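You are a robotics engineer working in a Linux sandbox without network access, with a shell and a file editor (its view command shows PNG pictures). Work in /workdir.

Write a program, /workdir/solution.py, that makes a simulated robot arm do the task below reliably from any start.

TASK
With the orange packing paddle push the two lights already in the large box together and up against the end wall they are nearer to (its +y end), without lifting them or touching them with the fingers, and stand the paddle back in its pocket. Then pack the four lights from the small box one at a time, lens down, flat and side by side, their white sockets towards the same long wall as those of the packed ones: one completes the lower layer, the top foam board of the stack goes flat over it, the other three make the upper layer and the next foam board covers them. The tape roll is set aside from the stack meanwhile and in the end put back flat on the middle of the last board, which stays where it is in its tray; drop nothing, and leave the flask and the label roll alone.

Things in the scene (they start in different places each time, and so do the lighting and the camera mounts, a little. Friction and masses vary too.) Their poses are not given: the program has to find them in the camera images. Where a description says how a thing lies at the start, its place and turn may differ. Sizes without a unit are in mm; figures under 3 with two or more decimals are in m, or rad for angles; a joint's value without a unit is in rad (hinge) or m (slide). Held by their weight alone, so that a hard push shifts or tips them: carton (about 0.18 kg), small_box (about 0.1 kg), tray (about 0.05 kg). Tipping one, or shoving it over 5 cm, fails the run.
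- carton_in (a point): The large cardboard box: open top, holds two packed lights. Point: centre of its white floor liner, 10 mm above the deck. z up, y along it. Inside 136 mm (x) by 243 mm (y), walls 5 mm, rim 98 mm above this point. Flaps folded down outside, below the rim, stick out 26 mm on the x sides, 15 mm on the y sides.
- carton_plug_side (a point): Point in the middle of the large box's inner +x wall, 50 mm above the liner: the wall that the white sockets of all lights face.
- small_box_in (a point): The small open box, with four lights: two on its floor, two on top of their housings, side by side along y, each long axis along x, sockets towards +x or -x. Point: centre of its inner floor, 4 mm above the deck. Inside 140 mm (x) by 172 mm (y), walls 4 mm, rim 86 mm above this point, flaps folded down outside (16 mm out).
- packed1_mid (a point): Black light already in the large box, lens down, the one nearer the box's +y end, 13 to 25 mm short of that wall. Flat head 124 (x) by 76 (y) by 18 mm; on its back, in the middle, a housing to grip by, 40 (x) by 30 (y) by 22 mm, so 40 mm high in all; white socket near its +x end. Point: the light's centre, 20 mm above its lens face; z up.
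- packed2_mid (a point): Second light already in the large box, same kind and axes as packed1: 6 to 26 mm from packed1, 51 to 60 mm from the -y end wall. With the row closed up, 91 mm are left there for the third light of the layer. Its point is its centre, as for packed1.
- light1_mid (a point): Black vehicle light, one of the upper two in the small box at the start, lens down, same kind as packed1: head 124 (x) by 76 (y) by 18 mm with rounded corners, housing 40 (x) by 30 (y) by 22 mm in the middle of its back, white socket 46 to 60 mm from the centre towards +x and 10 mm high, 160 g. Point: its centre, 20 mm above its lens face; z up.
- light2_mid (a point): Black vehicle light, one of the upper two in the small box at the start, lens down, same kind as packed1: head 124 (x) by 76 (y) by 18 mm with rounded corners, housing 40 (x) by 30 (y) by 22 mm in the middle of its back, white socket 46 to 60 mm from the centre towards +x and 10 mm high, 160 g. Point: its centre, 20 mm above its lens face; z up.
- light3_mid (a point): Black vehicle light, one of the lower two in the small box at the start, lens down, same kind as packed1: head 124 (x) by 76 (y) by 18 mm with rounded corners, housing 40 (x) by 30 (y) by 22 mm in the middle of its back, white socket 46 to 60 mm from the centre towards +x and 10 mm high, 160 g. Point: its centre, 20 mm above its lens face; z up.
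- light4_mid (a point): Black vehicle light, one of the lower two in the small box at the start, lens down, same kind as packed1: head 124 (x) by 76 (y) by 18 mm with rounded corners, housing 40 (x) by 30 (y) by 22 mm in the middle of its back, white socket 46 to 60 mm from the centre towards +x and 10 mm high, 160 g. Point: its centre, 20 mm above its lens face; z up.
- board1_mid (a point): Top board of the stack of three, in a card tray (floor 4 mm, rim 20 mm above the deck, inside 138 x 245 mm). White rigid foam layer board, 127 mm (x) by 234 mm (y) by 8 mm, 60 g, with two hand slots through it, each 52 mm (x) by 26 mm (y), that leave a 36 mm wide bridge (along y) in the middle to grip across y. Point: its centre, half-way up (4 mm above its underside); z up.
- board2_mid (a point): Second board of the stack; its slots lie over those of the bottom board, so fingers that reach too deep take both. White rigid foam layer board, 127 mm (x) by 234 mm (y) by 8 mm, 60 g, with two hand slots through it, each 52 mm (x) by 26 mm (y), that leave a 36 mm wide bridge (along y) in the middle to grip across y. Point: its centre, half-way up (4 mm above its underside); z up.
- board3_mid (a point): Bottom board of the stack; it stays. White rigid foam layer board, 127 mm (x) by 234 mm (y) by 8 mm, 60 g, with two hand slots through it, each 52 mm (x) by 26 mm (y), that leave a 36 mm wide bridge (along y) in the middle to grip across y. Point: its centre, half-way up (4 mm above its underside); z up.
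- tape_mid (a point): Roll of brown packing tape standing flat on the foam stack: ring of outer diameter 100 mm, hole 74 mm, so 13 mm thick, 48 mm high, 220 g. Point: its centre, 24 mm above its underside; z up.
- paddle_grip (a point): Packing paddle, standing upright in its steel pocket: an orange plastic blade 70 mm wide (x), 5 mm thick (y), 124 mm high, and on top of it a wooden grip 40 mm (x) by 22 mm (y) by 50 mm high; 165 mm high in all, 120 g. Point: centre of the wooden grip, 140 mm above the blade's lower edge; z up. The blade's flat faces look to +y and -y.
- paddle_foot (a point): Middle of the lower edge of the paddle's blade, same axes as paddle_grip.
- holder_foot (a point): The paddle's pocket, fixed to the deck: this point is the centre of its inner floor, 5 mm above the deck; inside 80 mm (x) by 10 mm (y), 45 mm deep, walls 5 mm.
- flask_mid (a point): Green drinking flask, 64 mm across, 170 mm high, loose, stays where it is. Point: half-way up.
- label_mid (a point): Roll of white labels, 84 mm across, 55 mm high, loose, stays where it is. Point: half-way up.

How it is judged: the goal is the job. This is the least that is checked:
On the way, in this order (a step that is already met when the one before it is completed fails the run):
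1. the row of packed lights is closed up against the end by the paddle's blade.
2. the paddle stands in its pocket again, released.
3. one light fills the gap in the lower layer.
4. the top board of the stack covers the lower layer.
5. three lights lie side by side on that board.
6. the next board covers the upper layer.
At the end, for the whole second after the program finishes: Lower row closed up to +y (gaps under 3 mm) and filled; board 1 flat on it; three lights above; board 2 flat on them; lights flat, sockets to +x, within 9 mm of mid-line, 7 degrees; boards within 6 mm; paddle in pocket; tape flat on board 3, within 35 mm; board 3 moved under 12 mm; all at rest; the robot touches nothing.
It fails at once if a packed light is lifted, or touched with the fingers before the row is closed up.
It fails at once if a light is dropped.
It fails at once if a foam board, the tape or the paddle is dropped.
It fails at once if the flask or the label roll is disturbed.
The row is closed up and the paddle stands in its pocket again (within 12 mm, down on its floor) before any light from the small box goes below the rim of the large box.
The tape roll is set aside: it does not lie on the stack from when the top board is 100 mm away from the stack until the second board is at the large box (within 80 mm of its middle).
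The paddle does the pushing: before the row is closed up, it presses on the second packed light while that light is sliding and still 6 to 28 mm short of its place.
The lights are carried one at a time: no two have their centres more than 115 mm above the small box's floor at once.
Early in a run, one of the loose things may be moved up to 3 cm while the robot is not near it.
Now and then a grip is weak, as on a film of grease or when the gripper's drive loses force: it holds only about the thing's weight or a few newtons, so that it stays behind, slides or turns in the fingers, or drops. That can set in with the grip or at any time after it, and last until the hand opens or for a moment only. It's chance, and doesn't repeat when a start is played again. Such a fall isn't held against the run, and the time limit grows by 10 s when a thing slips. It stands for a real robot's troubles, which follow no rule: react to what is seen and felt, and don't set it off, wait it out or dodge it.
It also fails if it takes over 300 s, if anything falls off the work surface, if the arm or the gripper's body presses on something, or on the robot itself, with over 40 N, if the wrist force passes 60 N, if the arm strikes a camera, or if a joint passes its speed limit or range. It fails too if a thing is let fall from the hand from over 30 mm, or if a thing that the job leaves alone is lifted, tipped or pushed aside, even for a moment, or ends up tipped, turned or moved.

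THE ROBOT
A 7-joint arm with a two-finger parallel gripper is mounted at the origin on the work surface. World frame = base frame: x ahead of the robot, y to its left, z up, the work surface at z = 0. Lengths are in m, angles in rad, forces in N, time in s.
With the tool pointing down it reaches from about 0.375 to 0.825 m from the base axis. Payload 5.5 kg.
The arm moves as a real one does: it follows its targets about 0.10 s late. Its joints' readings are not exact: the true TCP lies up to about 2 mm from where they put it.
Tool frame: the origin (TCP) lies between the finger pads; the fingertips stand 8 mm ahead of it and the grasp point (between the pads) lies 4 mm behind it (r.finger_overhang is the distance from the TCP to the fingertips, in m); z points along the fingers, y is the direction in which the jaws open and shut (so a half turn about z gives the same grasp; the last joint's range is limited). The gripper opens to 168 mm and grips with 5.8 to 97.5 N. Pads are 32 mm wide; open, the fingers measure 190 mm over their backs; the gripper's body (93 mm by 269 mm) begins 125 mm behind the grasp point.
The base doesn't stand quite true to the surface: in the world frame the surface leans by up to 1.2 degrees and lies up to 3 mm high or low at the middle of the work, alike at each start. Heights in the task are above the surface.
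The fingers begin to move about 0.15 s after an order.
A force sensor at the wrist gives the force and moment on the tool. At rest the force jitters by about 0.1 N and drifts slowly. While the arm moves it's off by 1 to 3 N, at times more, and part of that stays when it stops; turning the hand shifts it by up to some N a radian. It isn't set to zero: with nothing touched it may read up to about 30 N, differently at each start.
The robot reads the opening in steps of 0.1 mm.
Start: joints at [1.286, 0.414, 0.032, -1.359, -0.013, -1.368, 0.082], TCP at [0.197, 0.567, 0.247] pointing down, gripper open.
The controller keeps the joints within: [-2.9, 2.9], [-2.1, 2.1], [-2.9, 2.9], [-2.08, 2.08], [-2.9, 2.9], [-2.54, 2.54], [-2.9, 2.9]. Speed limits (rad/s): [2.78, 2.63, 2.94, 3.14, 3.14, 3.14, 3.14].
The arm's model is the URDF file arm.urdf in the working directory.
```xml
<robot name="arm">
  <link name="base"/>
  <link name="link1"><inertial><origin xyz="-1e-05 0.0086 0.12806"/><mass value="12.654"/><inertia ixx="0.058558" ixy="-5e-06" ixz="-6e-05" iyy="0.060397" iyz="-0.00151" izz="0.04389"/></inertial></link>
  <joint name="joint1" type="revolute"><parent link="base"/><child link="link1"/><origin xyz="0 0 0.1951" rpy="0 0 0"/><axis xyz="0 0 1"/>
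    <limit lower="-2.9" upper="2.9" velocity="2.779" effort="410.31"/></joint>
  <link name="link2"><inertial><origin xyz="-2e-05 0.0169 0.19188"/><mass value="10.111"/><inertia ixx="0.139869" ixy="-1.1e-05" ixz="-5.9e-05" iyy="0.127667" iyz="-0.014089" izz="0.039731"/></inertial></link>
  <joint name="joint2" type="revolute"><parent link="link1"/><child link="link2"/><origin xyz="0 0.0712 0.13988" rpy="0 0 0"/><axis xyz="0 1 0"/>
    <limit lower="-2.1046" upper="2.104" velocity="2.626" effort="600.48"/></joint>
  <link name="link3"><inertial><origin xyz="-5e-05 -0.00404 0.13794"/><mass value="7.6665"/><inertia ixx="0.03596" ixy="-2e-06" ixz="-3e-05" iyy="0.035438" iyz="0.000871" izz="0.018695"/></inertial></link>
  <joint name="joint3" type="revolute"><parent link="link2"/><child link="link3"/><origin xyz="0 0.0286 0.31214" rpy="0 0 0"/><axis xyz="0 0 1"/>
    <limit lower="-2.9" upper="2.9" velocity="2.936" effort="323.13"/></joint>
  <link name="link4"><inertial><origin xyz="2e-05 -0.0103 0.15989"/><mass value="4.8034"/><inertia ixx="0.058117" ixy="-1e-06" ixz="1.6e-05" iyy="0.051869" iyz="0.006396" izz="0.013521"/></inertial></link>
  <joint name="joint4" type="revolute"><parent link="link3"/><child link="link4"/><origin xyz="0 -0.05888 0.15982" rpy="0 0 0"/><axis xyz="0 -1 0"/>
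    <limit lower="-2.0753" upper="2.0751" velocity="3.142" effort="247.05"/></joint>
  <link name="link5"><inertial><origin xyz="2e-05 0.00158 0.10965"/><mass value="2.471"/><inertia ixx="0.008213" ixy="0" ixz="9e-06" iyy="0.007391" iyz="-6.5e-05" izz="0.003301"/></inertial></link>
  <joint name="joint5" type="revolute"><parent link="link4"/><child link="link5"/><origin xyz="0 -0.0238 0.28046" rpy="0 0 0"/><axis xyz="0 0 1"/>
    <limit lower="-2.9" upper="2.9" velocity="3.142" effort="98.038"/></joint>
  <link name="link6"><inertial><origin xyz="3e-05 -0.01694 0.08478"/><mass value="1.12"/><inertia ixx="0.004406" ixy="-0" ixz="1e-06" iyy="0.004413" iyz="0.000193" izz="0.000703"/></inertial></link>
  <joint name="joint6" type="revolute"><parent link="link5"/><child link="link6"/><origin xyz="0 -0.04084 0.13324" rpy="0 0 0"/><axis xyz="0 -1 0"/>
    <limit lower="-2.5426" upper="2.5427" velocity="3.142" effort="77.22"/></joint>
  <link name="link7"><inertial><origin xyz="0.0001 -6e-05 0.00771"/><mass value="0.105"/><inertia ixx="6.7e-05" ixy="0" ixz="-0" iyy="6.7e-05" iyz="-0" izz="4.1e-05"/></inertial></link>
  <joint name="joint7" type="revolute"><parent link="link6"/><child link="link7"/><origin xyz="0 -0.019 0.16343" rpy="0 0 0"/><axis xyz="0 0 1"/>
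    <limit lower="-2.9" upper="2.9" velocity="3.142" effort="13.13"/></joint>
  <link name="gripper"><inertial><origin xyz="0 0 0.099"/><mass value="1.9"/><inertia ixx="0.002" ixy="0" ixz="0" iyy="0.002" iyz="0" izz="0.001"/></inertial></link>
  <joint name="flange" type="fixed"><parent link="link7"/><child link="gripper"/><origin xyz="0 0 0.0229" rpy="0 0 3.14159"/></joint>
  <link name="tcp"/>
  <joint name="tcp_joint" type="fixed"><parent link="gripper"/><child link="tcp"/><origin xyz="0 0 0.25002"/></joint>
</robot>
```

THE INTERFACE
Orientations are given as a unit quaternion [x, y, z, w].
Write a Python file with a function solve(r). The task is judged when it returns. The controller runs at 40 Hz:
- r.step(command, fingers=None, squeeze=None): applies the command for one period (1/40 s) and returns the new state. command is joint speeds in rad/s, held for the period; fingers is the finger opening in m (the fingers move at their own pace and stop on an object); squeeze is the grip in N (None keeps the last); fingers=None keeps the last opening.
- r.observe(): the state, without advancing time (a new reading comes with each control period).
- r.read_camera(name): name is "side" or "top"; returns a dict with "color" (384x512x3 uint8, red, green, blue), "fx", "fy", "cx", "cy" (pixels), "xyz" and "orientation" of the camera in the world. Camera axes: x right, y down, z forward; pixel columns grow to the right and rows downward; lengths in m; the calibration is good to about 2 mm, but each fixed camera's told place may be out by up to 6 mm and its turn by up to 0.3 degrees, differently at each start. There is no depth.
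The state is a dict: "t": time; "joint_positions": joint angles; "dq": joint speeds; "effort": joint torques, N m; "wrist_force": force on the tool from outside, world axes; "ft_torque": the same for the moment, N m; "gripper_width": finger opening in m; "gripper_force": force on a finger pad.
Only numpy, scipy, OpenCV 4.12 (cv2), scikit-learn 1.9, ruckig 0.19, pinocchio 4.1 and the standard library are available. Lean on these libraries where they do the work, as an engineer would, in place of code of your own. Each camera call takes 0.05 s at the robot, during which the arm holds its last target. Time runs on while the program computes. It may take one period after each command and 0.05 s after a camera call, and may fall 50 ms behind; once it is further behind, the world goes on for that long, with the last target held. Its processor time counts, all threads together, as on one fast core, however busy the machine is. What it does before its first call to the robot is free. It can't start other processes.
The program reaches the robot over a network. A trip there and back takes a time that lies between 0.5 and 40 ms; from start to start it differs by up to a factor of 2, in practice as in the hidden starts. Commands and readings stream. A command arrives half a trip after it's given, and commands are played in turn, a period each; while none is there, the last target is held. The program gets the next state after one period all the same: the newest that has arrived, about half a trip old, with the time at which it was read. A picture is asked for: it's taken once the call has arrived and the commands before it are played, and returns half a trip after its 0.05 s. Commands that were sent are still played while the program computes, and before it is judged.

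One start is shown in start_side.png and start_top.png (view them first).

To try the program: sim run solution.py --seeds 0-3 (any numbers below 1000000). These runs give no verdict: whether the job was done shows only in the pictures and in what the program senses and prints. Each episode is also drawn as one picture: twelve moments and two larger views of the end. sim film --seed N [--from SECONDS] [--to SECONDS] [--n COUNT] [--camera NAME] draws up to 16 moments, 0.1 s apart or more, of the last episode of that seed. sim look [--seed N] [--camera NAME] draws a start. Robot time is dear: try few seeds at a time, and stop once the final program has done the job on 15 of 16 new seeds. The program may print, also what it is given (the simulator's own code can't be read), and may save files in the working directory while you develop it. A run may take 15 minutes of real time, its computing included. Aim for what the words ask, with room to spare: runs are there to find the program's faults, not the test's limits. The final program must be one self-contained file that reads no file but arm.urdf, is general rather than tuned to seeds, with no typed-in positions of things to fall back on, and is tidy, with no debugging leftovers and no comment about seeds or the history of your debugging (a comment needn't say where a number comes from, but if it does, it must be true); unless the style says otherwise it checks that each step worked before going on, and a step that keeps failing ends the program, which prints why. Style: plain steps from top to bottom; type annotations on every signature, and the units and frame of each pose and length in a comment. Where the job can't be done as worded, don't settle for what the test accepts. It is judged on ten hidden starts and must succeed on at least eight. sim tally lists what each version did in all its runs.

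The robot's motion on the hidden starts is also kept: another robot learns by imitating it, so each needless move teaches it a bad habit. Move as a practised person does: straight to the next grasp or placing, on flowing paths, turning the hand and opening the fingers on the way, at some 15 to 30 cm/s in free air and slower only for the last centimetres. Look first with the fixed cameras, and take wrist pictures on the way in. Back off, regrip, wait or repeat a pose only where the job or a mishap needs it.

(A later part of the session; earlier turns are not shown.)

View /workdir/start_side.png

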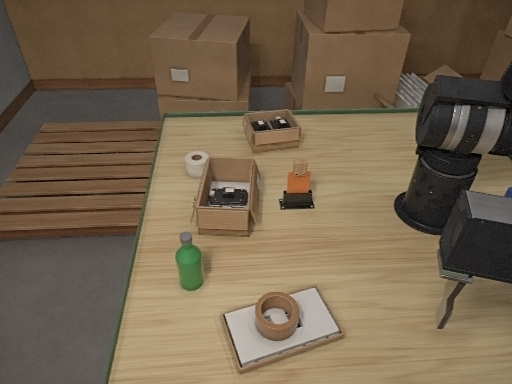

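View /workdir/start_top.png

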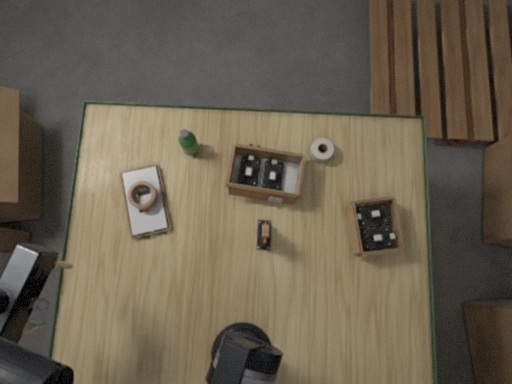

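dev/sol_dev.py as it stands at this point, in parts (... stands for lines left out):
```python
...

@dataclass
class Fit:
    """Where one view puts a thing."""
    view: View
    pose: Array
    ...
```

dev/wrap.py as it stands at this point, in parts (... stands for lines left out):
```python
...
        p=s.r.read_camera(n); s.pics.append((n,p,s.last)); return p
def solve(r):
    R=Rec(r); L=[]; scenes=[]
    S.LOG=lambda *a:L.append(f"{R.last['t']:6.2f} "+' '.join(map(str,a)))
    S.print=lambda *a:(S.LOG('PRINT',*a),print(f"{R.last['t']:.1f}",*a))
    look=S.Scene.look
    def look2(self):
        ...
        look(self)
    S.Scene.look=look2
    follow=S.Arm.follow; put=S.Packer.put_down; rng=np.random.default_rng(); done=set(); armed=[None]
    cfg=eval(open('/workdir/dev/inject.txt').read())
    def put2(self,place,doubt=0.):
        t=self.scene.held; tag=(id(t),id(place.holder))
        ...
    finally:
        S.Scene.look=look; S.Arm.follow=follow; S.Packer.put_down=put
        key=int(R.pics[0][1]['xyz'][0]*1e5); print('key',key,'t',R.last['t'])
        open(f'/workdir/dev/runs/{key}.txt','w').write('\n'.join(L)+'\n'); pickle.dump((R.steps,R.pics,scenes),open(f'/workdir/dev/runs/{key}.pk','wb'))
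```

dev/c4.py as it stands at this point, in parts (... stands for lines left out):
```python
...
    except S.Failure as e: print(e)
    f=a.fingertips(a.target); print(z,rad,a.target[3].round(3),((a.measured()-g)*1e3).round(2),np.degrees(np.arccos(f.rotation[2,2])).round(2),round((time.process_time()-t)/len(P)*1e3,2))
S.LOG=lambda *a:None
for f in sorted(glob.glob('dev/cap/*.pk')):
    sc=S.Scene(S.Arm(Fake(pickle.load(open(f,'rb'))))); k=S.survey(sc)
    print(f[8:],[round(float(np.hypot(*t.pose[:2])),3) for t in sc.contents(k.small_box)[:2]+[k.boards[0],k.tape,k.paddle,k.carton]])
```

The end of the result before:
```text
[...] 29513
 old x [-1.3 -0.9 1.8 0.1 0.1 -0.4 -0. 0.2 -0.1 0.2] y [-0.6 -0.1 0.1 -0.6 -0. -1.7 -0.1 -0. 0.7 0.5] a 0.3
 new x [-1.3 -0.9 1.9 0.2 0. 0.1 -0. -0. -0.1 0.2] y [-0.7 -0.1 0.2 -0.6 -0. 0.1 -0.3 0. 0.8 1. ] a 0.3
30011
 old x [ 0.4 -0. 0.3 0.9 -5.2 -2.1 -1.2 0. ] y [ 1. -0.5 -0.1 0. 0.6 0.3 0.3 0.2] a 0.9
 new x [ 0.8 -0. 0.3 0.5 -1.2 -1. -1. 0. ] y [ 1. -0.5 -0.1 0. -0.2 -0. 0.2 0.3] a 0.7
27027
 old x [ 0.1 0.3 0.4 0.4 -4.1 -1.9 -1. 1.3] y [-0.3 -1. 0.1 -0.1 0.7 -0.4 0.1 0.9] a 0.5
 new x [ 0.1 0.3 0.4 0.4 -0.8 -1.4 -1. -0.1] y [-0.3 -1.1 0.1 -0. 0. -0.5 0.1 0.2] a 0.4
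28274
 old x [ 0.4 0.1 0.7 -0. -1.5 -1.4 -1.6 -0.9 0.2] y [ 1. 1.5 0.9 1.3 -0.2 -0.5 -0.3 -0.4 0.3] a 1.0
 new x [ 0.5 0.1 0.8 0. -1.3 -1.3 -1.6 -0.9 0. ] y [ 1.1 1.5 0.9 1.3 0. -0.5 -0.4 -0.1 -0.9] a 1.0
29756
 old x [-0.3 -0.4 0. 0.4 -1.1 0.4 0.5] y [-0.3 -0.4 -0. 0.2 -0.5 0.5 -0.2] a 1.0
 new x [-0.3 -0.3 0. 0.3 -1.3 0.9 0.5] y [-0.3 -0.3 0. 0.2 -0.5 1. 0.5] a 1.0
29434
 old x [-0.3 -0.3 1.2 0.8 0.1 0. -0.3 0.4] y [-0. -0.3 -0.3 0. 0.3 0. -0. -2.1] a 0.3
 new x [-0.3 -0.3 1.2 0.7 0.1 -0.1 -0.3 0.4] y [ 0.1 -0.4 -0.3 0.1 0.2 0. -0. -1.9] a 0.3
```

```bash
cd /workdir; cat > solution.py <<'EOF'
"""Close up the row in the carton with the paddle, then pack four lights and two foam boards.

The job's steps are in `do_job`, at the end of this file.

Frames and units
    Lengths are in m, angles in rad, forces in N and times in s.
    The *deck frame* is the base frame, tilted and raised so that the work surface is z = 0.
    A *pose* is (x, y, z, yaw), in the deck frame unless another is named. A thing's pose is that
    of the middle of its underside, with the axes of the task. The hand's pose is that of the point
    midway between its fingertips, which point straight down; the jaws move along its y axis.

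Method
    Things are located by drawing a model of them and fitting it to both cameras' pictures. The
    cameras' mounting errors are found by fitting the hand's body in the same way. Pictures are
    taken while the arm stands still anyway, as the fingers close or open.
"""
from __future__ import annotations

from collections.abc import Callable, Iterable, Iterator, Sequence
from dataclasses import dataclass
from itertools import combinations
from typing import Any, Literal

import cv2
import numpy as np
import pinocchio as pin
import ruckig
from numpy.typing import ArrayLike
from scipy.optimize import least_squares
from scipy.spatial.transform import Rotation

Array = np.ndarray
Colour = tuple[float, float, float]  # red, green, blue, as shares of the deck's brightness

# The work surface in the base frame, z = a x + b y + c (m), measured by touching it with the fingers.
DECK_PLANE = (-0.00909, -0.00135, 0.00621)
DECK = pin.SE3(Rotation.from_rotvec([DECK_PLANE[1], -DECK_PLANE[0], 0.0]).as_matrix(),
               np.array([0.0, 0.0, DECK_PLANE[2]]))  # the deck frame in the base frame


class Failure(Exception):
    """A step cannot be done, and the job ends."""


def turn(yaw: float) -> Array:
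    """Rotation matrix for a turn about z (rad)."""
    c, s = np.cos(yaw), np.sin(yaw)
    return np.array([[c, -s, 0.0], [s, c, 0.0], [0.0, 0.0, 1.0]])


def turns(period: float, count: int) -> Array:
    """Angles spread evenly over a period (rad)."""
    return np.arange(count) * period / count


def wrap(angle: float, period: float = 2 * np.pi) -> float:
    """The angle nearest to zero that is equal to this one but for whole periods (rad)."""
    return (angle + period / 2) % period - period / 2


def shifted(pose: Array, x: float = 0.0, y: float = 0.0, z: float = 0.0, yaw: float = 0.0) -> Array:
    """The pose that lies at (x, y, z, yaw) in the frame of the given pose (m, rad)."""
    return np.r_[pose[:3] + turn(pose[3]) @ (x, y, z), pose[3] + yaw]


def relative(pose: Array, frame: Array) -> Array:
    """A pose as (x, y, z, yaw) in the frame of another pose (m, rad)."""
    return np.r_[(pose[:3] - frame[:3]) @ turn(frame[3]), wrap(pose[3] - frame[3])]


def apart(a: Array, b: Array) -> float:
    """Horizontal distance (m) between two deck-frame points or poses."""
    return float(np.hypot(a[0] - b[0], a[1] - b[1]))


def bearing(pose: Array) -> float:
    """Direction (rad) of a deck-frame point or pose from the robot's base."""
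    return float(np.arctan2(pose[1], pose[0]))


# ---------------------------------------------------------------------------------------------
# Models of the things. All lengths in this section are in m, in the thing's own frame.
# ---------------------------------------------------------------------------------------------

WOOD: Colour = (1.17, 1.04, 0.81)
CARD: Colour = (1.04, 0.86, 0.66)
BROWN: Colour = (1.05, 0.81, 0.57)
SHADOW: Colour = (0.50, 0.41, 0.32)
WHITE: Colour = (1.33, 1.31, 1.28)
GREY: Colour = (0.90, 0.87, 0.82)
BLACK: Colour = (0.37, 0.35, 0.32)
ORANGE: Colour = (1.35, 0.78, 0.44)
GREEN: Colour = (0.45, 0.95, 0.45)
SHADE = 0.72  # brightness of an upright face against a level one

LIGHT_WIDTH, LIGHT_HEIGHT, HEAD_HEIGHT = 0.076, 0.040, 0.018  # m
BOARD_HEIGHT, TAPE_HEIGHT, PADDLE_HEIGHT, BLADE_THICKNESS = 0.008, 0.048, 0.165, 0.005  # m
LABEL_OFFSET = -0.0038  # m, of the white label on a light's housing, along the light's x
CARTON_LENGTH, BOX_LENGTH = 0.243, 0.172  # m, inside, along y
CARTON_FLOOR, BOX_FLOOR, TRAY_FLOOR, POCKET_FLOOR = 0.010, 0.004, 0.004, 0.005  # m above the deck
CARTON_RIM, POCKET_RIM = 0.108, 0.050  # m above the deck
BODY_CENTRE, BODY_UNDERSIDE = 0.2074, 0.137  # m above the fingertips, of the hand's body


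@dataclass
class Face:
    """A flat convex face. Faces that share a part name are given one colour when fitted."""
    corners: Array  # (n, 3), anticlockwise seen from outside
    colour: Array
    part: str
    rank: float  # the height that decides the drawing order: the cameras look from above


class Shape:
    """Faces packed into arrays for drawing."""

    def __init__(self, faces: list[Face]) -> None:
        self.corners = np.vstack([f.corners for f in faces])
        self.starts = np.cumsum([0] + [len(f.corners) for f in faces])
        normals = np.array([np.cross(f.corners[1] - f.corners[0], f.corners[2] - f.corners[1]) for f in faces])
        self.normals = normals / np.linalg.norm(normals, axis=1, keepdims=True)
        self.ranks = np.array([f.rank for f in faces])
        self.colours = np.array([f.colour for f in faces], np.float32)
        self.part_names, self.parts = np.unique([f.part for f in faces], return_inverse=True)
        self.size = np.abs(self.corners).max(axis=0)  # m: half extent in x, half extent in y, height


def outline(x: float, y: float, radius: float = 0.0, at: ArrayLike = (0.0, 0.0)) -> Array:
    """Corners (n, 2) of an x by y rectangle, anticlockwise, rounded with the given radius."""
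    signs = np.array([[1, 1], [-1, 1], [-1, -1], [1, -1]])
    if radius == 0:
        return signs * (x / 2, y / 2) + at
    count = 6 if 2 * radius == x else 3
    angles = (np.arange(4 * count) + 0.5) * np.pi / (2 * count)
    centres = np.repeat(signs, count, axis=0) * (x / 2 - radius, y / 2 - radius)
    return centres + radius / np.cos(np.pi / (6 * count)) * np.c_[np.cos(angles), np.sin(angles)] + at


def disc(diameter: float) -> Array:
    """Corners (n, 2) of a circle."""
    return outline(diameter, diameter, diameter / 2)


def lid(part: str, edge: Array, z: float, colour: Colour) -> list[Face]:
    """A level face at height z."""
    return [Face(np.c_[edge, np.full(len(edge), z)], np.array(colour), part, z)]


def band(part: str, lower: Array, z0: float, upper: Array, z1: float, colour: Colour, rank: float) -> list[Face]:
    """The faces that join one outline at height z0 to another at z1."""
    count, faces = len(lower), []
    for i in range(count):
        j = (i + 1) % count
        corners = np.c_[[lower[i], lower[j], upper[j], upper[i]], [z0, z0, z1, z1]]
        if z0 == z1:
            faces.append(Face(corners, np.array(colour), part, rank))
        else:
            side = i if count == 4 else 8 * i // count
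            faces.append(Face(corners, SHADE * np.array(colour), f"{part} {side}", rank))
    return faces


def prism(part: str, edge: Array, z0: float, z1: float, colour: Colour) -> list[Face]:
    """An upright solid between two heights."""
    return band(part, edge, z0, edge, z1, colour, z1 - 1e-4) + lid(part, edge, z1, colour)


def tube(part: str, inner: Array, outer: Array, floor: float, z1: float, colour: Colour) -> list[Face]:
    """Upright walls from the ground to z1, of which the inside shows down to the floor."""
    return (band(f"{part} inside", inner, z1, inner, floor, colour, floor + 1e-4)
            + band(f"{part} outside", outer, 0.0, outer, z1, colour, z1 - 1e-4)
            + band(f"{part} rim", outer, z1, inner, z1, colour, z1))


def screws(x: float, y: float, size: float, z: float) -> list[Face]:
    """Four bright screw heads at the corners of an x by y rectangle."""
    return [f for at in outline(x, y) for f in lid("screws", outline(size, size, at=at), z, GREY)]


def open_box(x: float, y: float, wall: float, floor: float, rim: float,
             flaps: Sequence[tuple[float, float]] = ()) -> list[Face]:
    """A card box, x by y inside. Flaps: how far they stick out and hang down, on the x and y sides."""
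    inner, outer = outline(x, y), outline(x + 2 * wall, y + 2 * wall)
    faces = lid("floor", inner, floor, SHADOW) + tube("wall", inner, outer, floor, rim, CARD)
    for i in range(4 if flaps else 0):
        a, b = outer[i], outer[(i + 1) % 4]
        out, down = flaps[1 - i % 2]
        away, along = (a + b) / np.linalg.norm(a + b), (b - a) / np.linalg.norm(b - a)
        a, b = a + 0.004 * along, b - 0.004 * along
        corners = np.c_[[a + out * away, b + out * away, b + wall * away, a + wall * away],
                        [rim - down, rim - down, rim - 0.001, rim - 0.001]]
        faces.append(Face(corners, 0.85 * np.array(CARD), f"flap {i}", rim - 5e-5))
        faces.append(Face(corners[::-1], SHADE * np.array(CARD), f"under flap {i}", 0.0))
    return faces


def light_shape() -> Shape:
    head = outline(0.122, 0.073, 0.018)
    sides = band("head", head, 0.0, head, HEAD_HEIGHT, BLACK, HEAD_HEIGHT - 1e-4)
    return Shape([Face(f.corners, f.colour, "edge", f.rank) for f in sides]
                 + lid("back", head, HEAD_HEIGHT, BLACK) + screws(0.080, 0.052, 0.0045, 0.020)
                 + prism("socket", outline(0.0134, 0.0185, at=(0.053, 0.0)), HEAD_HEIGHT, 0.0273, WHITE)
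                 + prism("housing", outline(0.040, 0.030), HEAD_HEIGHT, LIGHT_HEIGHT, BLACK)
                 + lid("label", outline(0.027, 0.019, at=(LABEL_OFFSET, 0.0)), LIGHT_HEIGHT + 1e-4, WHITE))


def board_shape() -> Shape:
    edge = outline(0.1265, 0.234)
    faces = band("edge", edge, 0.0, edge, BOARD_HEIGHT, WHITE, BOARD_HEIGHT - 1e-4)
    pieces = [outline(0.1265, 0.036)]
    for sign in (1, -1):
        slot = outline(0.052, 0.026, at=(0.0, sign * 0.031))
        faces += band("slot", slot, BOARD_HEIGHT, slot, 0.0, WHITE, 2e-4)
        pieces += [outline(0.1265, 0.073, at=(0.0, sign * 0.0805))]
        pieces += [outline(0.03725, 0.026, at=(x, sign * 0.031)) for x in (0.044625, -0.044625)]
    return Shape(faces + [face for piece in pieces for face in lid("top", piece, BOARD_HEIGHT, WHITE)])


def pocket_shape() -> Shape:
    return Shape(prism("plate", outline(0.108, 0.049), 0.0, 0.003, BLACK) + screws(0.094, 0.036, 0.008, 0.005)
                 + tube("wall", outline(0.080, 0.010), outline(0.090, 0.020), POCKET_FLOOR, POCKET_RIM, BLACK))


def paddle_shape() -> Shape:
    blade, sunk = outline(0.070, BLADE_THICKNESS), POCKET_RIM - POCKET_FLOOR
    return Shape(band("blade", blade, 0.0, blade, sunk, ORANGE, sunk - 1e-3)
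                 + prism("blade", blade, sunk, 0.124, ORANGE)
                 + prism("grip", outline(0.040, 0.022), 0.115, PADDLE_HEIGHT, (1.25, 1.02, 0.78)))


def flask_shape() -> Shape:
    return Shape(band("body", disc(0.064), 0.0, disc(0.064), 0.112, GREEN, 0.112)
                 + band("shoulder", disc(0.064), 0.112, disc(0.024), 0.148, GREEN, 0.148)
                 + prism("cap", disc(0.028), 0.150, 0.170, GREY))


LIGHT, BOARD, POCKET, PADDLE, FLASK = light_shape(), board_shape(), pocket_shape(), paddle_shape(), flask_shape()
CARTON = Shape(open_box(0.136, CARTON_LENGTH, 0.005, CARTON_FLOOR, CARTON_RIM, ((0.025, 0.067), (0.010, 0.070)))
               + lid("liner", outline(0.130, 0.237), CARTON_FLOOR + 5e-5, GREY))
SMALL_BOX = Shape(open_box(0.140, BOX_LENGTH, 0.004, BOX_FLOOR, 0.090, ((0.015, 0.043), (0.009, 0.058)))
                  + lid("bottom", outline(0.138, 0.170), BOX_FLOOR + 5e-5, (0.88, 0.73, 0.56)))
TRAY = Shape(open_box(0.140, 0.247, 0.0045, TRAY_FLOOR, 0.019))
TAPE = Shape(tube("roll", disc(0.0725), disc(0.098), 0.0, TAPE_HEIGHT, BROWN))
LABEL_ROLL = Shape(prism("roll", disc(0.084), 0.0, 0.055, WHITE) + lid("core", disc(0.032), 0.0551, SHADOW))
HAND_BODY = Shape(prism("body", outline(0.0595, 0.268), -0.052, 0.052, (0.3, 0.3, 0.3))
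                  + lid("top", outline(0.0595, 0.255), 0.0521, (0.75, 0.75, 0.75)))  # about its centre
FLOORS = {CARTON: CARTON_FLOOR, SMALL_BOX: BOX_FLOOR, TRAY: TRAY_FLOOR, POCKET: POCKET_FLOOR}
LENGTHS = {CARTON: CARTON_LENGTH, SMALL_BOX: BOX_LENGTH}


@dataclass(eq=False)
class Thing:
    """One thing on the deck, and what is known of it."""
    name: str
    shape: Shape
    pose: Array  # m and rad, deck frame
    holder: Thing | None = None  # the box, tray or pocket that it lies in
    match: float = np.nan  # its correlation with the picture when last looked for; nan if hidden
    guessed: bool = False  # its pose is assumed and has not been seen
    facing: float = np.inf  # for a light, the evidence so far that its socket is at its +x end

    @property
    def top(self) -> float:
        """Height (m) of its top above the deck."""
        return self.pose[2] + self.shape.size[2]

    @property
    def corners(self) -> Array:
        """The corners of its faces (m, deck frame)."""
        return self.shape.corners @ turn(self.pose[3]).T + self.pose[:3]

    @property
    def middle(self) -> Array:
        """The point (m, deck frame) on its axis at the height of most of its visible edges."""
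        return self.pose[:3] + (0.0, 0.0, 0.0 if self.shape is HAND_BODY else 0.7 * self.shape.size[2])

    @property
    def missing(self) -> bool:
        """Whether it was looked for at its pose and not found. The tape is faint on the wood."""
        return self.match < (0.25 if self.shape is TAPE else 0.45)

    def distance(self, points: Array) -> Array:
        """Horizontal distance (m) of deck-frame points from the rectangle that encloses it."""
        local = (points[..., :2] - self.pose[:2]) @ turn(self.pose[3])[:2, :2]
        return np.linalg.norm(np.maximum(np.abs(local) - self.shape.size[:2], 0.0), axis=-1)


# ---------------------------------------------------------------------------------------------
# Drawing the models and fitting them to pictures
# ---------------------------------------------------------------------------------------------

Window = tuple[int, int, int, int]  # first column, first row, last column + 1, last row + 1
LENS_BLUR = {"top": 0.77, "side": 0.2}  # pixels
FIT_DOUBT = {"top": 0.15, "side": 0.25}  # pixels, for what the models leave out
SOCKET_CONTRAST = {"top": 0.32, "side": 0.65}  # log ratio of whiteness above which a socket is there
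PARTS_PER_THING = 100  # a drawing numbers the parts of each thing from a multiple of this
# Brightness and two colour differences, which are stressed because shadows change them less.
OPPONENT = np.array([[0.3, 0.3, 0.3], [-1.2, 0.0, 1.7], [-2.7, 3.0, 0.0]], np.float32)


@dataclass
class Camera:
    """A pinhole camera."""
    focal: Array  # pixels
    centre: Array  # pixels
    axes: Array  # as columns, deck frame
    position: Array  # m, deck frame

    def project(self, points: Array) -> Array:
        """The pixels at which points (m, deck frame) are seen."""
        local = (points - self.position) @ self.axes
        return local[..., :2] / local[..., 2:] * self.focal + self.centre

    def rays(self, pixels: Array) -> Array:
        """Deck-frame directions through pixels, scaled to unit depth."""
        return (pixels - self.centre) / self.focal @ self.axes[:, :2].T + self.axes[:, 2]

    def point(self, pixels: Array, z: ArrayLike) -> Array:
        """The points at height z that are seen at the pixels (m, deck frame)."""
        rays = self.rays(pixels)
        return self.position + rays * ((z - self.position[2]) / rays[..., 2])[..., None]

    def corrected(self, error: Array) -> Camera:
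        """This camera, moved by error[:3] (m) and turned by the rotation vector error[3:], deck frame."""
        return Camera(self.focal, self.centre, pin.exp3(error[3:]) @ self.axes, self.position + error[:3])


@dataclass(eq=False)
class View:
    """One picture, in units of the deck's brightness, and which of its pixels may be used."""
    name: str
    camera: Camera
    image: Array
    clear: Array
    backdrop: ArrayLike = WOOD  # the colour behind the things


@dataclass
class Drawing:
    """An image of face numbers in drawing order (0 is the deck), and tables by face number."""
    faces: Array
    owner: Array  # index of the thing
    part: Array
    colour: Array
    normal: Array  # deck frame
    offset: Array  # m, of the face's plane from the camera, along its normal
    depths: Array  # m from the camera, nearest and farthest


def window_round(view: View, things: Sequence[Thing], margin: int) -> Window | None:
    """The part of the picture that shows the things, with a margin in pixels, if any does."""
    pixels = view.camera.project(np.vstack([t.corners for t in things]))
    low = np.maximum(pixels.min(axis=0) - margin, 0).astype(int)
    high = np.minimum(pixels.max(axis=0) + margin + 1, view.image.shape[1::-1]).astype(int)
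    return (*low, *high) if (high - low > margin + 4).all() else None


def cut(image: Array, window: Window) -> Array:
    return image[window[1]:window[3], window[0]:window[2]]


def draw(camera: Camera, things: Sequence[Thing], window: Window, fine: int) -> Drawing:
    """Paint the things from far to near and from low to high, with fine x fine samples a pixel."""
    size = (np.array(window[2:]) - window[:2]) * fine
    polygons, rows = [], [np.r_[-np.inf, 0.0, -1, 0, WOOD, np.zeros(6)][None]]
    for index, thing in enumerate(things):
        shape, corners = thing.shape, thing.corners
        pixels = (camera.project(corners) - window[:2] + 0.5) * fine - 0.5
        if (pixels.max(axis=0) < 0).any() or (pixels.min(axis=0) > size).any():
            continue
        firsts, normals = shape.starts[:-1], shape.normals @ turn(thing.pose[3]).T
        offsets = np.einsum("ij,ij->i", normals, corners[firsts] - camera.position)
        depths = (corners - camera.position) @ camera.axes[:, 2]
        shown, ones = np.flatnonzero(offsets < 0), np.ones(len(firsts))
        fixed_point = np.rint(pixels * 16).astype(np.int32)
        polygons += [fixed_point[shape.starts[i]:shape.starts[i + 1]] for i in shown]
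        nearness = 0.0 if shape is HAND_BODY else -apart((thing.holder or thing).pose, camera.position)
        rows.append(np.column_stack([
            nearness * ones, shape.ranks + thing.pose[2], index * ones,
            PARTS_PER_THING * (index + 1) + shape.parts, shape.colours, normals, offsets,
            np.minimum.reduceat(depths, firsts), np.maximum.reduceat(depths, firsts)])[shown])
    table = np.vstack(rows)
    order = np.lexsort((table[:, 1], table[:, 0]))
    faces = np.zeros(size[::-1], np.uint16)
    for number, row in enumerate(order[1:].tolist(), 1):
        cv2.fillConvexPoly(faces, polygons[row - 1], number, shift=4)
    table = table[order]
    return Drawing(faces, table[:, 2].astype(int), table[:, 3].astype(int),
                   table[:, 4:7].astype(np.float32), table[:, 7:10], table[:, 10], table[:, 11:])


def blurred(view: View, image: Array) -> Array:
    """An image with 2 x 2 samples a pixel as the camera would see it."""
    image = cv2.resize(image, None, fx=0.5, fy=0.5, interpolation=cv2.INTER_AREA)
    return cv2.GaussianBlur(image, (0, 0), LENS_BLUR[view.name])


def coloured(view: View, drawing: Drawing) -> Array:
    """A drawing with 2 x 2 samples a pixel as the camera would see it, in opponent colours."""
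    colours = np.vstack([view.backdrop, drawing.colour[1:]]).astype(np.float32) @ OPPONENT.T
    return blurred(view, colours[drawing.faces])


def shares_seen(view: View, scene: Sequence[Thing], groups: Sequence[Sequence[Thing]]) -> list[float]:
    """For each group of things, the share of its outline that is in the picture and not hidden."""
    window = window_round(view, [t for group in groups for t in group], 1)
    if window is None:
        return [0.0] * len(groups)
    drawing = draw(view.camera, scene, window, 1)
    counts = np.bincount(drawing.owner[drawing.faces].ravel() + 1, cut(view.clear, window).ravel(), len(scene) + 1)
    hulls = [cv2.convexHull(view.camera.project(group[0].corners).astype(np.float32)) for group in groups]
    return [sum(counts[scene.index(t) + 1] for t in group) / cv2.contourArea(hull)
            for group, hull in zip(groups, hulls)]


def explained(view: View, others: Sequence[Thing], thing: Thing) -> float:
    """How much better the picture is explained with the thing than without it."""
    window = window_round(view, [thing], 2)
    if window is None:
        return 0.0
    image = cv2.transform(cut(view.image, window), OPPONENT)
    without, with_it = (np.linalg.norm(image - coloured(view, draw(view.camera, scene, window, 2)), axis=2)
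                        for scene in (others, [*others, thing]))
    return float(((without - with_it) * cut(view.clear, window)).sum())


def end_for_end(pose: Array) -> Array:
    """A light's deck-frame pose turned half round about its label."""
    return shifted(pose, x=2 * LABEL_OFFSET, yaw=np.pi)


def socket_evidence(view: View, scene: Sequence[Thing], light: Thing) -> float:
    """Positive if the picture shows a light's socket at its +x end, negative if at the other end.

    Each end counts as far as it shows. It is compared with the black beside it, so shadows cancel.
    """
    others, evidence = [t for t in scene if t is not light], 0.0
    parts = PARTS_PER_THING + np.searchsorted(LIGHT.part_names, ["socket", "back"])
    for sign, pose in ((1, light.pose), (-1, end_for_end(light.pose))):
        trial = Thing(light.name, LIGHT, pose, light.holder)
        window = window_round(view, [trial], 2)
        if window is None:
            continue
        drawing, clear = draw(view.camera, [trial, *others], window, 2), cut(view.clear, window)
        socket, back = (blurred(view, (drawing.part == p).astype(np.float32)[drawing.faces]) * clear for p in parts)
        core, beside = socket ** 3, cv2.GaussianBlur(socket, (0, 0), 3) * (back > 0.8)
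        if core.sum() > 1 and beside.sum() > 1e-3:
            whiteness = cut(view.image, window) @ (-1.0, 0.0, 2.0)  # card comes out as dark as black does
            bright, dark = (max(np.average(whiteness, weights=w), 0.0) + 0.03 for w in (core, beside))
            excess = np.clip(np.log(bright / dark) - SOCKET_CONTRAST[view.name], -0.6, 0.6)
            evidence += sign * min(core.sum() / 6, 1.0) * excess
    return float(evidence)


def correlate(image: Array, model: Array, mask: Array) -> Array:
    """Normalised correlation, at each offset, of an image with a masked model of zero mean."""
    planes = cv2.split(image)
    energy = cv2.matchTemplate(sum(p * p for p in planes), mask, cv2.TM_CCORR)
    energy -= sum(cv2.matchTemplate(p, mask, cv2.TM_CCORR) ** 2 for p in planes) / mask.sum()
    energy = np.maximum(energy, 0.01 * mask.sum()) * (model ** 2).sum()
    return cv2.matchTemplate(image, model, cv2.TM_CCORR) / np.sqrt(energy + 1e-9)


def snap(view: View, scene: Sequence[Thing], movers: Sequence[Thing], reach: float,
         yaws: ArrayLike = (0.0,)) -> float:
    """Move things as one to the pixel where they match the picture best; return that correlation.

    They are tried up to `reach` (m) away, and turned by each of `yaws` (rad) about the first of
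    them. A strip of their surroundings is matched too, except round a light, which may lie on any.
    """
    camera, pivot = view.camera, movers[0].pose.copy()
    offsets = [relative(t.pose, pivot) for t in movers]
    indices = [scene.index(t) for t in movers]
    pixels = int(reach / ((pivot[:3] - camera.position) @ camera.axes[:, 2]) * camera.focal[0]) + 1
    best, best_pose = -1.0, pivot

    def put(pose: Array) -> None:
        for thing, offset in zip(movers, offsets):
            thing.pose = shifted(pose, *offset)

    for yaw in yaws:
        put(shifted(pivot, yaw=yaw))
        window = window_round(view, movers, 2)
        if window is None:
            continue
        drawing = draw(camera, scene, window, 2)
        own = np.isin(drawing.owner, indices).astype(np.float32)[drawing.faces[::2, ::2]]
        if movers[0].shape is not LIGHT:
            own = cv2.dilate(own, np.ones((5, 5)))
        own *= cut(view.clear, window)
        if own.sum() < 60:
            continue
        model = coloured(view, drawing)
        model = (model - np.tensordot(own, model, 2) / own.sum()) * own[..., None]
        wide = (max(window[0] - pixels, 0), max(window[1] - pixels, 0), window[2] + pixels, window[3] + pixels)
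        scores = correlate(cv2.transform(cut(view.image, wide), OPPONENT), model, own)
        rows, columns = np.ogrid[:scores.shape[0], :scores.shape[1]]
        away = np.hypot(columns + wide[0] - window[0], rows + wide[1] - window[1]) / max(pixels, 10)
        _, score, _, corner = cv2.minMaxLoc(scores - 0.05 * away)  # when in doubt, it has not moved
        if score > best:
            middle = np.r_[pivot[:2], pivot[2] + movers[0].shape.size[2] / 2]
            moved = camera.point(camera.project(middle) + corner + wide[:2] - window[:2], middle[2])
            best, best_pose = score, np.r_[moved[:2], pivot[2], pivot[3] + yaw]
    put(best_pose)
    return best


def detail(image: Array, clear: Array, blur: float) -> Array:
    """Blur an image (pixels) and take its local mean off, so that edges count and shading does not."""
    mask = clear[..., None]
    smooth = cv2.GaussianBlur(image, (0, 0), blur) * mask
    return smooth - cv2.blur(smooth, (7, 7)) * (mask / np.maximum(cv2.blur(clear, (7, 7)), 0.05)[..., None])


def edge_motion(camera: Camera, drawing: Drawing, window: Window, colours: Array, slots: Array,
                poses: Array) -> Array:
    """How each pixel's colour changes with the x, y and yaw of some deck-frame poses.

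    An edge moves with the face that was painted last. `slots` gives the pose that each face goes
    with, or -1. The result has the shape (rows, columns, 9 * poses).
    """
    faces, height, width = drawing.faces, window[3] - window[1], window[2] - window[0]
    fine, count = faces.shape[0] // height, 9 * len(poses)
    cells, amounts = [], []
    for axis, (before, after) in enumerate(((faces[:, :-1], faces[:, 1:]), (faces[:-1], faces[1:]))):
        row, column = np.divmod(np.flatnonzero(before != after), before.shape[1])
        a, b = before[row, column], after[row, column]
        keep = (slots[np.maximum(a, b)] >= 0) & (drawing.part[a] != drawing.part[b])
        a, b, row, column = a[keep], b[keep], row[keep], column[keep]
        face = np.maximum(a, b)
        pixels = (np.c_[column, row] + 0.5) / fine - 0.5 + window[:2]
        rays = camera.rays(pixels)
        slope = np.minimum(np.einsum("ij,ij->i", rays, drawing.normal[face]), -1e-6)
        depth = np.clip(drawing.offset[face] / slope, *drawing.depths[face].T)
        lever = camera.position + rays * depth[:, None] - poses[slots[face], :3]
        flow = (camera.focal[axis] * camera.axes[:, axis]
                - np.outer(pixels[:, axis] - camera.centre[axis], camera.axes[:, 2])) / depth[:, None]
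        flow[:, 2] = flow[:, 1] * lever[:, 0] - flow[:, 0] * lever[:, 1]
        amounts.append(flow[:, :, None] * (colours[a] - colours[b])[:, None] / fine)
        cells.append(((row // fine * width + column // fine) * count + 9 * slots[face])[:, None] + np.arange(9))
    total = np.bincount(np.vstack(cells).ravel(), np.vstack(amounts).ravel(), height * width * count)
    return total.astype(np.float32).reshape(height, width, count)


def refine(view: View, scene: Sequence[Thing], movers: Sequence[Thing], rounds: int = 8) -> list[Array]:
    """Fit the movers' x, y and yaw, and every part's colour, to a picture by Gauss-Newton steps.

    Contents that are not movers themselves go with their holder.
    Returns each mover's covariance of x, y and yaw (m and rad, deck frame).
    """
    fine, soften, noise, unknowns = 4, 0.6, 0.05, 3 * len(movers)
    scale = np.tile([0.004, 0.004, 0.06], len(movers))  # m, m, rad: the largest step
    window = window_round(view, movers, 6)
    if window is None:
        return [np.eye(3) for _ in movers]
    clear, blur = cut(view.clear, window), np.hypot(LENS_BLUR[view.name], soften)
    height, width = clear.shape
    seen = detail(cut(view.image, window), clear, soften).reshape(-1, 3)
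    cell = np.arange(height * width, dtype=np.int32).reshape(height, width).repeat(fine, 0).repeat(fine, 1)
    riders = {t: relative(t.pose, t.holder.pose) for t in scene if t not in movers and t.holder in movers}
    leaders = [t.holder if t in riders else t for t in scene]
    slot_of = np.array([movers.index(t) if t in movers else -1 for t in leaders] + [-1])
    weight = np.ones((height * width, 1), np.float32)
    for number in range(rounds):
        # The colours that fit best with the present poses.
        drawing = draw(view.camera, scene, window, fine)
        _, first, part = np.unique(drawing.part, return_index=True, return_inverse=True)
        if len(first) < 2:
            return [np.eye(3) for _ in movers]
        cover = np.bincount((cell * len(first) + part.astype(np.int32)[drawing.faces]).ravel(),
                            minlength=height * width * len(first))
        cover = cover.astype(np.float32).reshape(height, width, -1) / fine ** 2
        cover = detail(cover, clear, blur).reshape(height * width, -1)
        weighted, trust = cover * weight, 3.0 if number < 2 else 0.15  # trust in the usual colours
        inverse = np.linalg.inv(weighted.T @ cover + trust * np.eye(len(first))).astype(np.float32)
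        colours = inverse @ (weighted.T @ seen + trust * drawing.colour[first])
        error = seen - cover @ colours

        # A step of the poses that allows for the colours to follow.
        poses = np.array([t.pose for t in movers])
        slopes = edge_motion(view.camera, drawing, window, colours[part], slot_of[drawing.owner], poses)
        slopes = detail(slopes, clear, blur).reshape(height * width, unknowns, 3)
        normal, gradient = np.zeros((unknowns, unknowns)), np.zeros(unknowns)
        for channel in range(3):
            slope = np.ascontiguousarray(slopes[:, :, channel])
            coupling = weighted.T @ slope
            normal += (slope * weight).T @ slope - coupling.T @ inverse @ coupling
            gradient += slope.T @ (error[:, channel] * weight[:, 0])
        covariance = np.linalg.inv(normal / (3 * noise ** 2) + np.diag((2 * scale) ** -2.0))
        step = np.clip(covariance @ gradient / (3 * noise ** 2), -scale, scale)
        for thing, change in zip(movers, step.reshape(-1, 3)):
            thing.pose = thing.pose + np.insert(change, 2, 0.0)
        for thing, offset in riders.items():
            thing.pose = shifted(thing.holder.pose, *offset)
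        weight = 1 / (1 + (error ** 2).mean(axis=1, keepdims=True) / 0.06 ** 2)
        if number >= 2 and (np.abs(step) < 0.05 * scale).all():
            break
    return [with_doubt(view, t, covariance[3 * i:3 * i + 3, 3 * i:3 * i + 3]) for i, t in enumerate(movers)]


def with_doubt(view: View, thing: Thing, covariance: Array) -> Array:
    """A fit's covariance of x, y and yaw, widened by the errors that more pixels don't average out."""
    pixels = view.camera.project(thing.middle) + FIT_DOUBT[view.name] * np.eye(2)
    spread = (view.camera.point(pixels, thing.middle[2]) - thing.middle)[:, :2]  # m, deck frame
    total = covariance.copy()
    total[:2, :2] += spread.T @ spread
    total[2, 2] += (spread ** 2).sum() / 2 / thing.shape.size[:2].max() ** 2
    return total


# ---------------------------------------------------------------------------------------------
# The arm
# ---------------------------------------------------------------------------------------------

PERIOD = 1 / 40  # s
TRAVEL_SPEED, LIFT_SPEED, CREEP_SPEED, TOUCH_SPEED = 0.28, 0.20, 0.025, 0.007  # m/s
TURN_SPEED = 1.5  # rad/s
ACCELERATION, JERK = 0.7, 5.0  # m/s^2, m/s^3
BUMP_FORCE, TOUCH_FORCE = 9.0, 2.5  # N
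STICTION = 0.0012  # m: the joints stick, so to ease a contact the hand is ordered this far away from it
ELBOW_LIMIT = -2.06  # rad: joint 4 stops a little short of its range

# Cylinders that enclose the links: joint, axis, the two ends (m, in that joint's frame), radius (m).
LINKS = (("joint3", 2, (0, 0, -0.300), (0, 0, 0.100), 0.100),
         ("joint4", 1, (0, -0.045, 0), (0, 0.165, 0), 0.115),
         ("joint4", 2, (0, -0.024, 0), (0, -0.024, 0.200), 0.045),
         ("joint4", 2, (0, -0.024, 0.150), (0, -0.024, 0.330), 0.056),
         ("joint5", 2, (0, 0, 0), (0, 0, 0.130), 0.045),
         ("joint6", 1, (0, -0.030, 0), (0, 0.118, 0), 0.054),
         ("joint6", 2, (0, -0.019, 0), (0, -0.019, 0.186), 0.035))


class Mishap(Exception):
    """Something went wrong that another try may mend."""


class Bump(Mishap):
    """The hand, or what it holds, met something."""


class Slip(Mishap):
    """The fingers do not hold the thing, or no longer do."""


class WeakGrip(Mishap):
    """The grip lost its force before the thing had left its place."""


def profile(length: float, speed: float, first: float = 0.0, last: float = 0.0) -> Array:
    """Distance (m) covered after each period of a smooth move with given top, first and last speeds."""
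    if length < 1e-6:
        return np.array([length])
    move, trajectory = ruckig.InputParameter(1), ruckig.Trajectory(1)
    move.current_position, move.current_velocity = [0.0], [first]
    move.target_position, move.target_velocity = [length], [last]
    move.max_velocity, move.max_acceleration, move.max_jerk = [speed], [ACCELERATION], [JERK]
    ruckig.Ruckig(1).calculate(move, trajectory)
    times = np.linspace(0.0, trajectory.duration, int(trajectory.duration / PERIOD) + 2)[1:]
    return np.array([trajectory.at_time(t)[0][0] for t in times])


def stroke(change: ArrayLike, speed: float) -> Array:
    """The change of pose so far (m and rad, deck frame) in each period of a straight move."""
    length = max(np.linalg.norm(change[:3]), abs(change[3]) * speed / TURN_SPEED, 1e-9)
    return np.outer(profile(length, speed) / length, change)


def vertical(heights: Array) -> Array:
    """Changes of height (m) as changes of pose."""
    return np.outer(heights, (0.0, 0.0, 1.0, 0.0))


def overlay(path: Array, changes: Array, start: int) -> Array:
    """A path, one deck-frame pose per period, with a stroke added to it from the given period on."""
    periods = np.arange(max(len(path), start + len(changes)))
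    added = changes[np.clip(periods - start, 0, len(changes) - 1)] * (periods >= start)[:, None]
    return path[np.minimum(periods, len(path) - 1)] + added


def arch(start: Array, goal: Array, floor: Callable[[Array], Array], sink_speed: float, creep: float,
         last: float) -> Array:
    """A path between deck-frame poses: up, across and down, overlapping as far as obstacles allow.

    `floor` gives the least height (m) for each of some poses. The path bends round a tall thing if
    that lets it stay lower. It slows down `creep` (m) above the goal and arrives at `last` (m/s).
    """
    change = (goal - start) * (1, 1, 0, 1)
    straight = stroke(change, TRAVEL_SPEED)
    progress = straight @ change / max(change @ change, 1e-12)
    bow = np.outer(np.sin(np.pi * progress), (-change[1], change[0], 0.0, 0.0))
    bend = min(np.linspace(-0.15, 0.15, 7), key=lambda b: floor(start + straight + b * bow).max() + 0.2 * abs(b))
    across = straight + bend * bow
    least = floor(start + across)
    summit = max(least.max() + 0.03, start[2], goal[2] + creep + 0.01)
    up = start + vertical(profile(summit - start[2], LIFT_SPEED))
    fast = profile(summit - goal[2] - creep, sink_speed, last=CREEP_SPEED)
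    down = vertical(-np.r_[fast, fast[-1] + profile(creep, CREEP_SPEED, CREEP_SPEED, last)])

    def clears(path: Array, first: int) -> bool:
        return bool((path[first:first + len(across), 2] >= least).all())

    leave = next(i for i in range(len(up) + 1) if clears(overlay(up, across, i), i))
    over = overlay(up, across, leave)
    sink = next(i for i in range(max(len(up) - 8, 0), len(over) + 1) if clears(overlay(over, down, i), leave))
    return overlay(over, down, sink)


class Arm:
    """Streams hand poses to the robot and watches the wrist force and the grip."""

    def __init__(self, robot: Any) -> None:
        self.robot = robot
        self.model = pin.buildModelFromUrdf("arm.urdf")
        self.data, self.frame = self.model.createData(), self.model.getFrameId("tcp")
        self.state = robot.observe()
        self.target = np.array(self.state["joint_positions"])  # rad, the joint angles last ordered
        self.pose = self.measured()  # the hand's pose last ordered, deck frame
        self.lean = pin.log3(self.fingertips(self.target).rotation @ turn(self.pose[3]).T)  # rad, at the start
        self.forces = [np.array(self.state["wrist_force"])]  # N, base frame, the latest last
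        self.opening = self.state["gripper_width"]  # m, as ordered
        self.squeeze = 15.0  # N, as ordered
        self.grip_width: float | None = None  # m, the opening that was felt on what is held
        self.weakened = False  # whether this grip has lost force or been prised open at some time
        self.deepest = 0.0  # m above the deck, the lowest that the hand came in the last halt

    def fingertips(self, joints: Array) -> pin.SE3:
        """The hand's frame, with z up, in the deck frame, for some joint angles (rad)."""
        pin.framesForwardKinematics(self.model, self.data, joints)
        tip = pin.SE3(np.diag([1.0, -1.0, -1.0]), np.array([0.0, 0.0, self.robot.finger_overhang]))
        return DECK.actInv(self.data.oMf[self.frame] * tip)

    def measured(self) -> Array:
        """The hand's deck-frame pose by the joint readings."""
        joints = np.array(self.state["joint_positions"])
        frame, near = self.fingertips(joints), joints[0] - joints[6]
        return np.r_[frame.translation, near + wrap(bearing(frame.rotation[:, 0]) - near)]

    def links(self) -> Iterator[Array]:
        """For each link, points (m, deck frame) whose hull encloses it."""
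        pin.forwardKinematics(self.model, self.data, np.array(self.state["joint_positions"]))
        for joint, axis, one_end, other_end, radius in LINKS:
            frame = DECK.actInv(self.data.oMi[self.model.getJointId(joint)])
            rim = np.insert(disc(2 * radius), axis, 0.0, axis=1)
            yield np.vstack([rim + one_end, rim + other_end]) @ frame.rotation.T + frame.translation

    def step(self, pose: Array) -> None:
        """Order a deck-frame pose for the next period.

        Joint 3 is not needed and stays as it is. Where the elbow can fold no further, the hand leans.
        """
        self.lean = 0.9 * self.lean
        joints, wanted = self.target.copy(), pin.exp3(self.lean) @ turn(pose[3])
        free, weights = [0, 1, 3, 4, 5, 6], np.repeat([1.0, 0.01], 3)
        for _ in range(4):
            frame = self.fingertips(joints)
            error = np.r_[DECK.rotation @ (pose[:3] - frame.translation),
                          DECK.rotation @ pin.log3(wanted @ frame.rotation.T)]
            jacobian = pin.computeFrameJacobian(self.model, self.data, joints, self.frame, pin.LOCAL_WORLD_ALIGNED)
            joints[free] += np.linalg.lstsq(weights[:, None] * jacobian[:, free], weights * error)[0]
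            if joints[3] < ELBOW_LIMIT:
                joints[3], free = ELBOW_LIMIT, [0, 1, 4, 5, 6]
        speeds = (joints - self.target) / PERIOD
        if ((np.abs(joints) > self.model.upperPositionLimit - 0.005).any() or np.linalg.norm(error[3:]) > 0.15
                or (np.abs(speeds) > 0.9 * self.model.velocityLimit).any()):
            raise Failure(f"the pose {pose.round(3)} is out of reach")
        self.state = self.robot.step(speeds, fingers=self.opening, squeeze=self.squeeze)
        self.target, self.pose = joints, pose
        self.forces = self.forces[-39:] + [np.array(self.state["wrist_force"])]
        if self.grip_width is not None:
            prised = self.state["gripper_width"] > self.grip_width + 0.003
            self.weakened |= prised or self.state["gripper_force"] < 0.6 * self.squeeze

    def wait(self, seconds: float) -> None:
        for _ in range(round(seconds / PERIOD)):
            self.step(self.pose)

    def force_change(self, periods: int) -> Array:
        """The wrist force now, less its median over the last periods (N, base frame)."""
        return self.forces[-1] - np.median(self.forces[-periods:], axis=0)

    def halt(self) -> None:
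        """Stop where the hand is, yielding to any force. The order runs ahead, so it is drawn back."""
        push = self.force_change(20)
        start, here = self.pose, self.measured() + np.r_[STICTION * push / max(np.linalg.norm(push), BUMP_FORCE), 0.0]
        periods = int(np.linalg.norm((here - start) * (1, 1, 1, 0.3)) / 0.012) + 1
        self.deepest = here[2]
        for period in range(1, periods + 11):
            self.step(start + min(period / periods, 1.0) * (here - start))
            self.deepest = min(self.deepest, self.measured()[2])
        del self.forces[:-1]

    def check_grip(self) -> None:
        """Stop if the fingers have closed past what they held."""
        if self.grip_width is not None and self.state["gripper_width"] < self.grip_width - 0.003:
            self.grip_width = None
            self.halt()
            raise Slip("it slipped out of the fingers")

    def follow(self, path: Array, opening: float | None = None) -> None:
        """Follow deck-frame poses. The fingers go to `opening` (m) once the hand has risen clear."""
        for before, pose in zip(np.vstack([self.pose, path]), path):
            rising = pose[2] > before[2] and apart(pose, path[0]) < 0.002
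            if opening is not None and not rising:
                self.opening = opening
            weak_before = self.weakened
            self.step(pose)
            if rising and pose[2] < path[0, 2] + 0.012:
                del self.forces[:-1]  # a load that comes off is no bump
            if np.linalg.norm(self.force_change(20)) > BUMP_FORCE:
                self.halt()
                raise Bump("the hand met something")
            self.check_grip()
            if rising and self.weakened and not weak_before:
                self.halt()
                self.check_grip()
                raise WeakGrip("the grip lost its force")

    def move_to(self, pose: Array, speed: float) -> None:
        """Go straight to a deck-frame pose at a speed (m/s)."""
        self.follow(self.pose + stroke(pose - self.pose, speed))

    def touch_down(self, depth: float) -> bool:
        """Sink slowly, by `depth` (m) at most; return whether the hand or its load met something."""
        lowest = self.pose[2] - depth
        while self.force_change(12)[2] < TOUCH_FORCE:
            if self.pose[2] <= lowest:
                return False
            self.step(np.r_[self.pose[:2], max(self.pose[2] - TOUCH_SPEED * PERIOD, lowest), self.pose[3]])
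            self.check_grip()
        self.step(np.r_[self.pose[:2], self.measured()[2] + STICTION, self.pose[3]])
        return True

    def settle_fingers(self) -> None:
        """Wait until the fingers have reached their opening or press on something."""
        for _ in range(round(1.5 / PERIOD)):
            before = self.state["gripper_width"]
            self.step(self.pose)
            width = self.state["gripper_width"]
            pressing = self.opening < width and self.state["gripper_force"] > 1.0
            if abs(width - self.opening) < 0.001 or (pressing and abs(width - before) < 0.00015):
                break
        del self.forces[:-1]


# ---------------------------------------------------------------------------------------------
# The scene: where the things are, and the cameras' calibration
# ---------------------------------------------------------------------------------------------

PLAN_CELL = 0.004  # m
PLAN = np.stack(np.mgrid[0.2:0.9:PLAN_CELL, -0.62:0.62:PLAN_CELL], axis=-1)  # x, y within reach, deck frame
MOUNT_DOUBT = np.tile([0.003] * 3 + [np.radians(0.15)] * 3, 2)  # m, rad: of the cameras' told places and turns
BODY_SWAY = 0.0008  # m: seen from the base, the hand's body stands this far left of the fingers
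JUMP = 0.008  # m: a thing that is seen farther than this from where it was has been moved


@dataclass
class Sighting:
    """A point seen by both cameras, or a known point seen by one, for the calibration."""
    pixels: dict[str, Array]
    point: Array  # m, deck frame
    covariance: Array  # m^2, of x and y in the deck frame


@dataclass
class Fit:
    """Where one view puts a thing."""
    view: View
    pose: Array  # deck frame
    covariance: Array  # of x, y and yaw
    pixel: Array  # of the thing's middle


def merged(fits: Sequence[Fit], before: Array) -> Array:
    """One deck-frame pose from one or two fits. Where two disagree, the pose held before decides."""
    if len(fits) == 1:
        return fits[0].pose
    first, second = fits
    gap, total = (second.pose - first.pose)[[0, 1, 3]], first.covariance + second.covariance
    if gap[:2] @ np.linalg.solve(total[:2, :2], gap[:2]) < 2.5 ** 2:
        return first.pose + np.insert(first.covariance @ np.linalg.solve(total, gap), 2, 0.0)
    return np.median([first.pose, second.pose, before], axis=0) if apart(first.pose, before) < JUMP else first.pose


def blank_out(mask: Array, camera: Camera, solids: Iterable[Array]) -> Array:
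    """A mask zeroed behind convex solids, each given by points (m, deck frame)."""
    mask = mask.copy()
    for points in solids:
        cv2.fillConvexPoly(mask, cv2.convexHull(camera.project(points).round().astype(np.int32)), 0.0)
    return mask


def deck_brightness(image: Array, clear: Array, camera: Camera) -> np.float32:
    """The median grey level of the clear part of the deck in a picture."""
    column, row = camera.project(np.insert(PLAN[35:150:6, 30:-30:8].reshape(-1, 2), 2, 0.0, axis=1)).T
    deck = np.clip(row, 0, clear.shape[0] - 1).astype(int), np.clip(column, 0, clear.shape[1] - 1).astype(int)
    return np.float32(np.median(image[deck][clear[deck] > 0].mean(axis=1)))


class Scene:
    """The things on the deck, the latest pictures, and what is known of the cameras' errors."""

    def __init__(self, arm: Arm) -> None:
        self.arm = arm
        self.things: list[Thing] = []
        self.held: Thing | None = None
        self.told: dict[str, Camera] = {}  # the cameras as the robot reports them
        self.errors = {"top": np.zeros(6), "side": np.zeros(6)}  # as for Camera.corrected
        self.sightings: list[Sighting] = []
        self.views: dict[str, View] = {}
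        self.clear_of_links: dict[str, Array] = {}
        self.body = np.zeros(4)  # the deck-frame pose of the hand's body in the latest pictures
        self.fresh: set[Thing] = set()  # located in the latest pictures

    def add(self, name: str, shape: Shape, pose: Array, holder: Thing | None = None) -> Thing:
        """Put a new thing at a deck-frame pose."""
        self.things.append(Thing(name, shape, pose, holder))
        return self.things[-1]

    def standing(self) -> list[Thing]:
        return [t for t in self.things if t is not self.held]

    def contents(self, holder: Thing) -> list[Thing]:
        return [t for t in self.standing() if t.holder is holder]

    def showing(self, holder: Thing) -> list[Thing]:
        """The contents of a holder that are not covered by a light or a board."""
        inside = self.contents(holder)
        return [t for t in inside if not any(
            u.shape is not TAPE and u.pose[2] > t.top - 0.004 and u.distance(t.pose) == 0 for u in inside)]

    def look(self) -> None:
        """Take both pictures, with the arm at rest, and mask the robot out of them."""
        arm = self.arm
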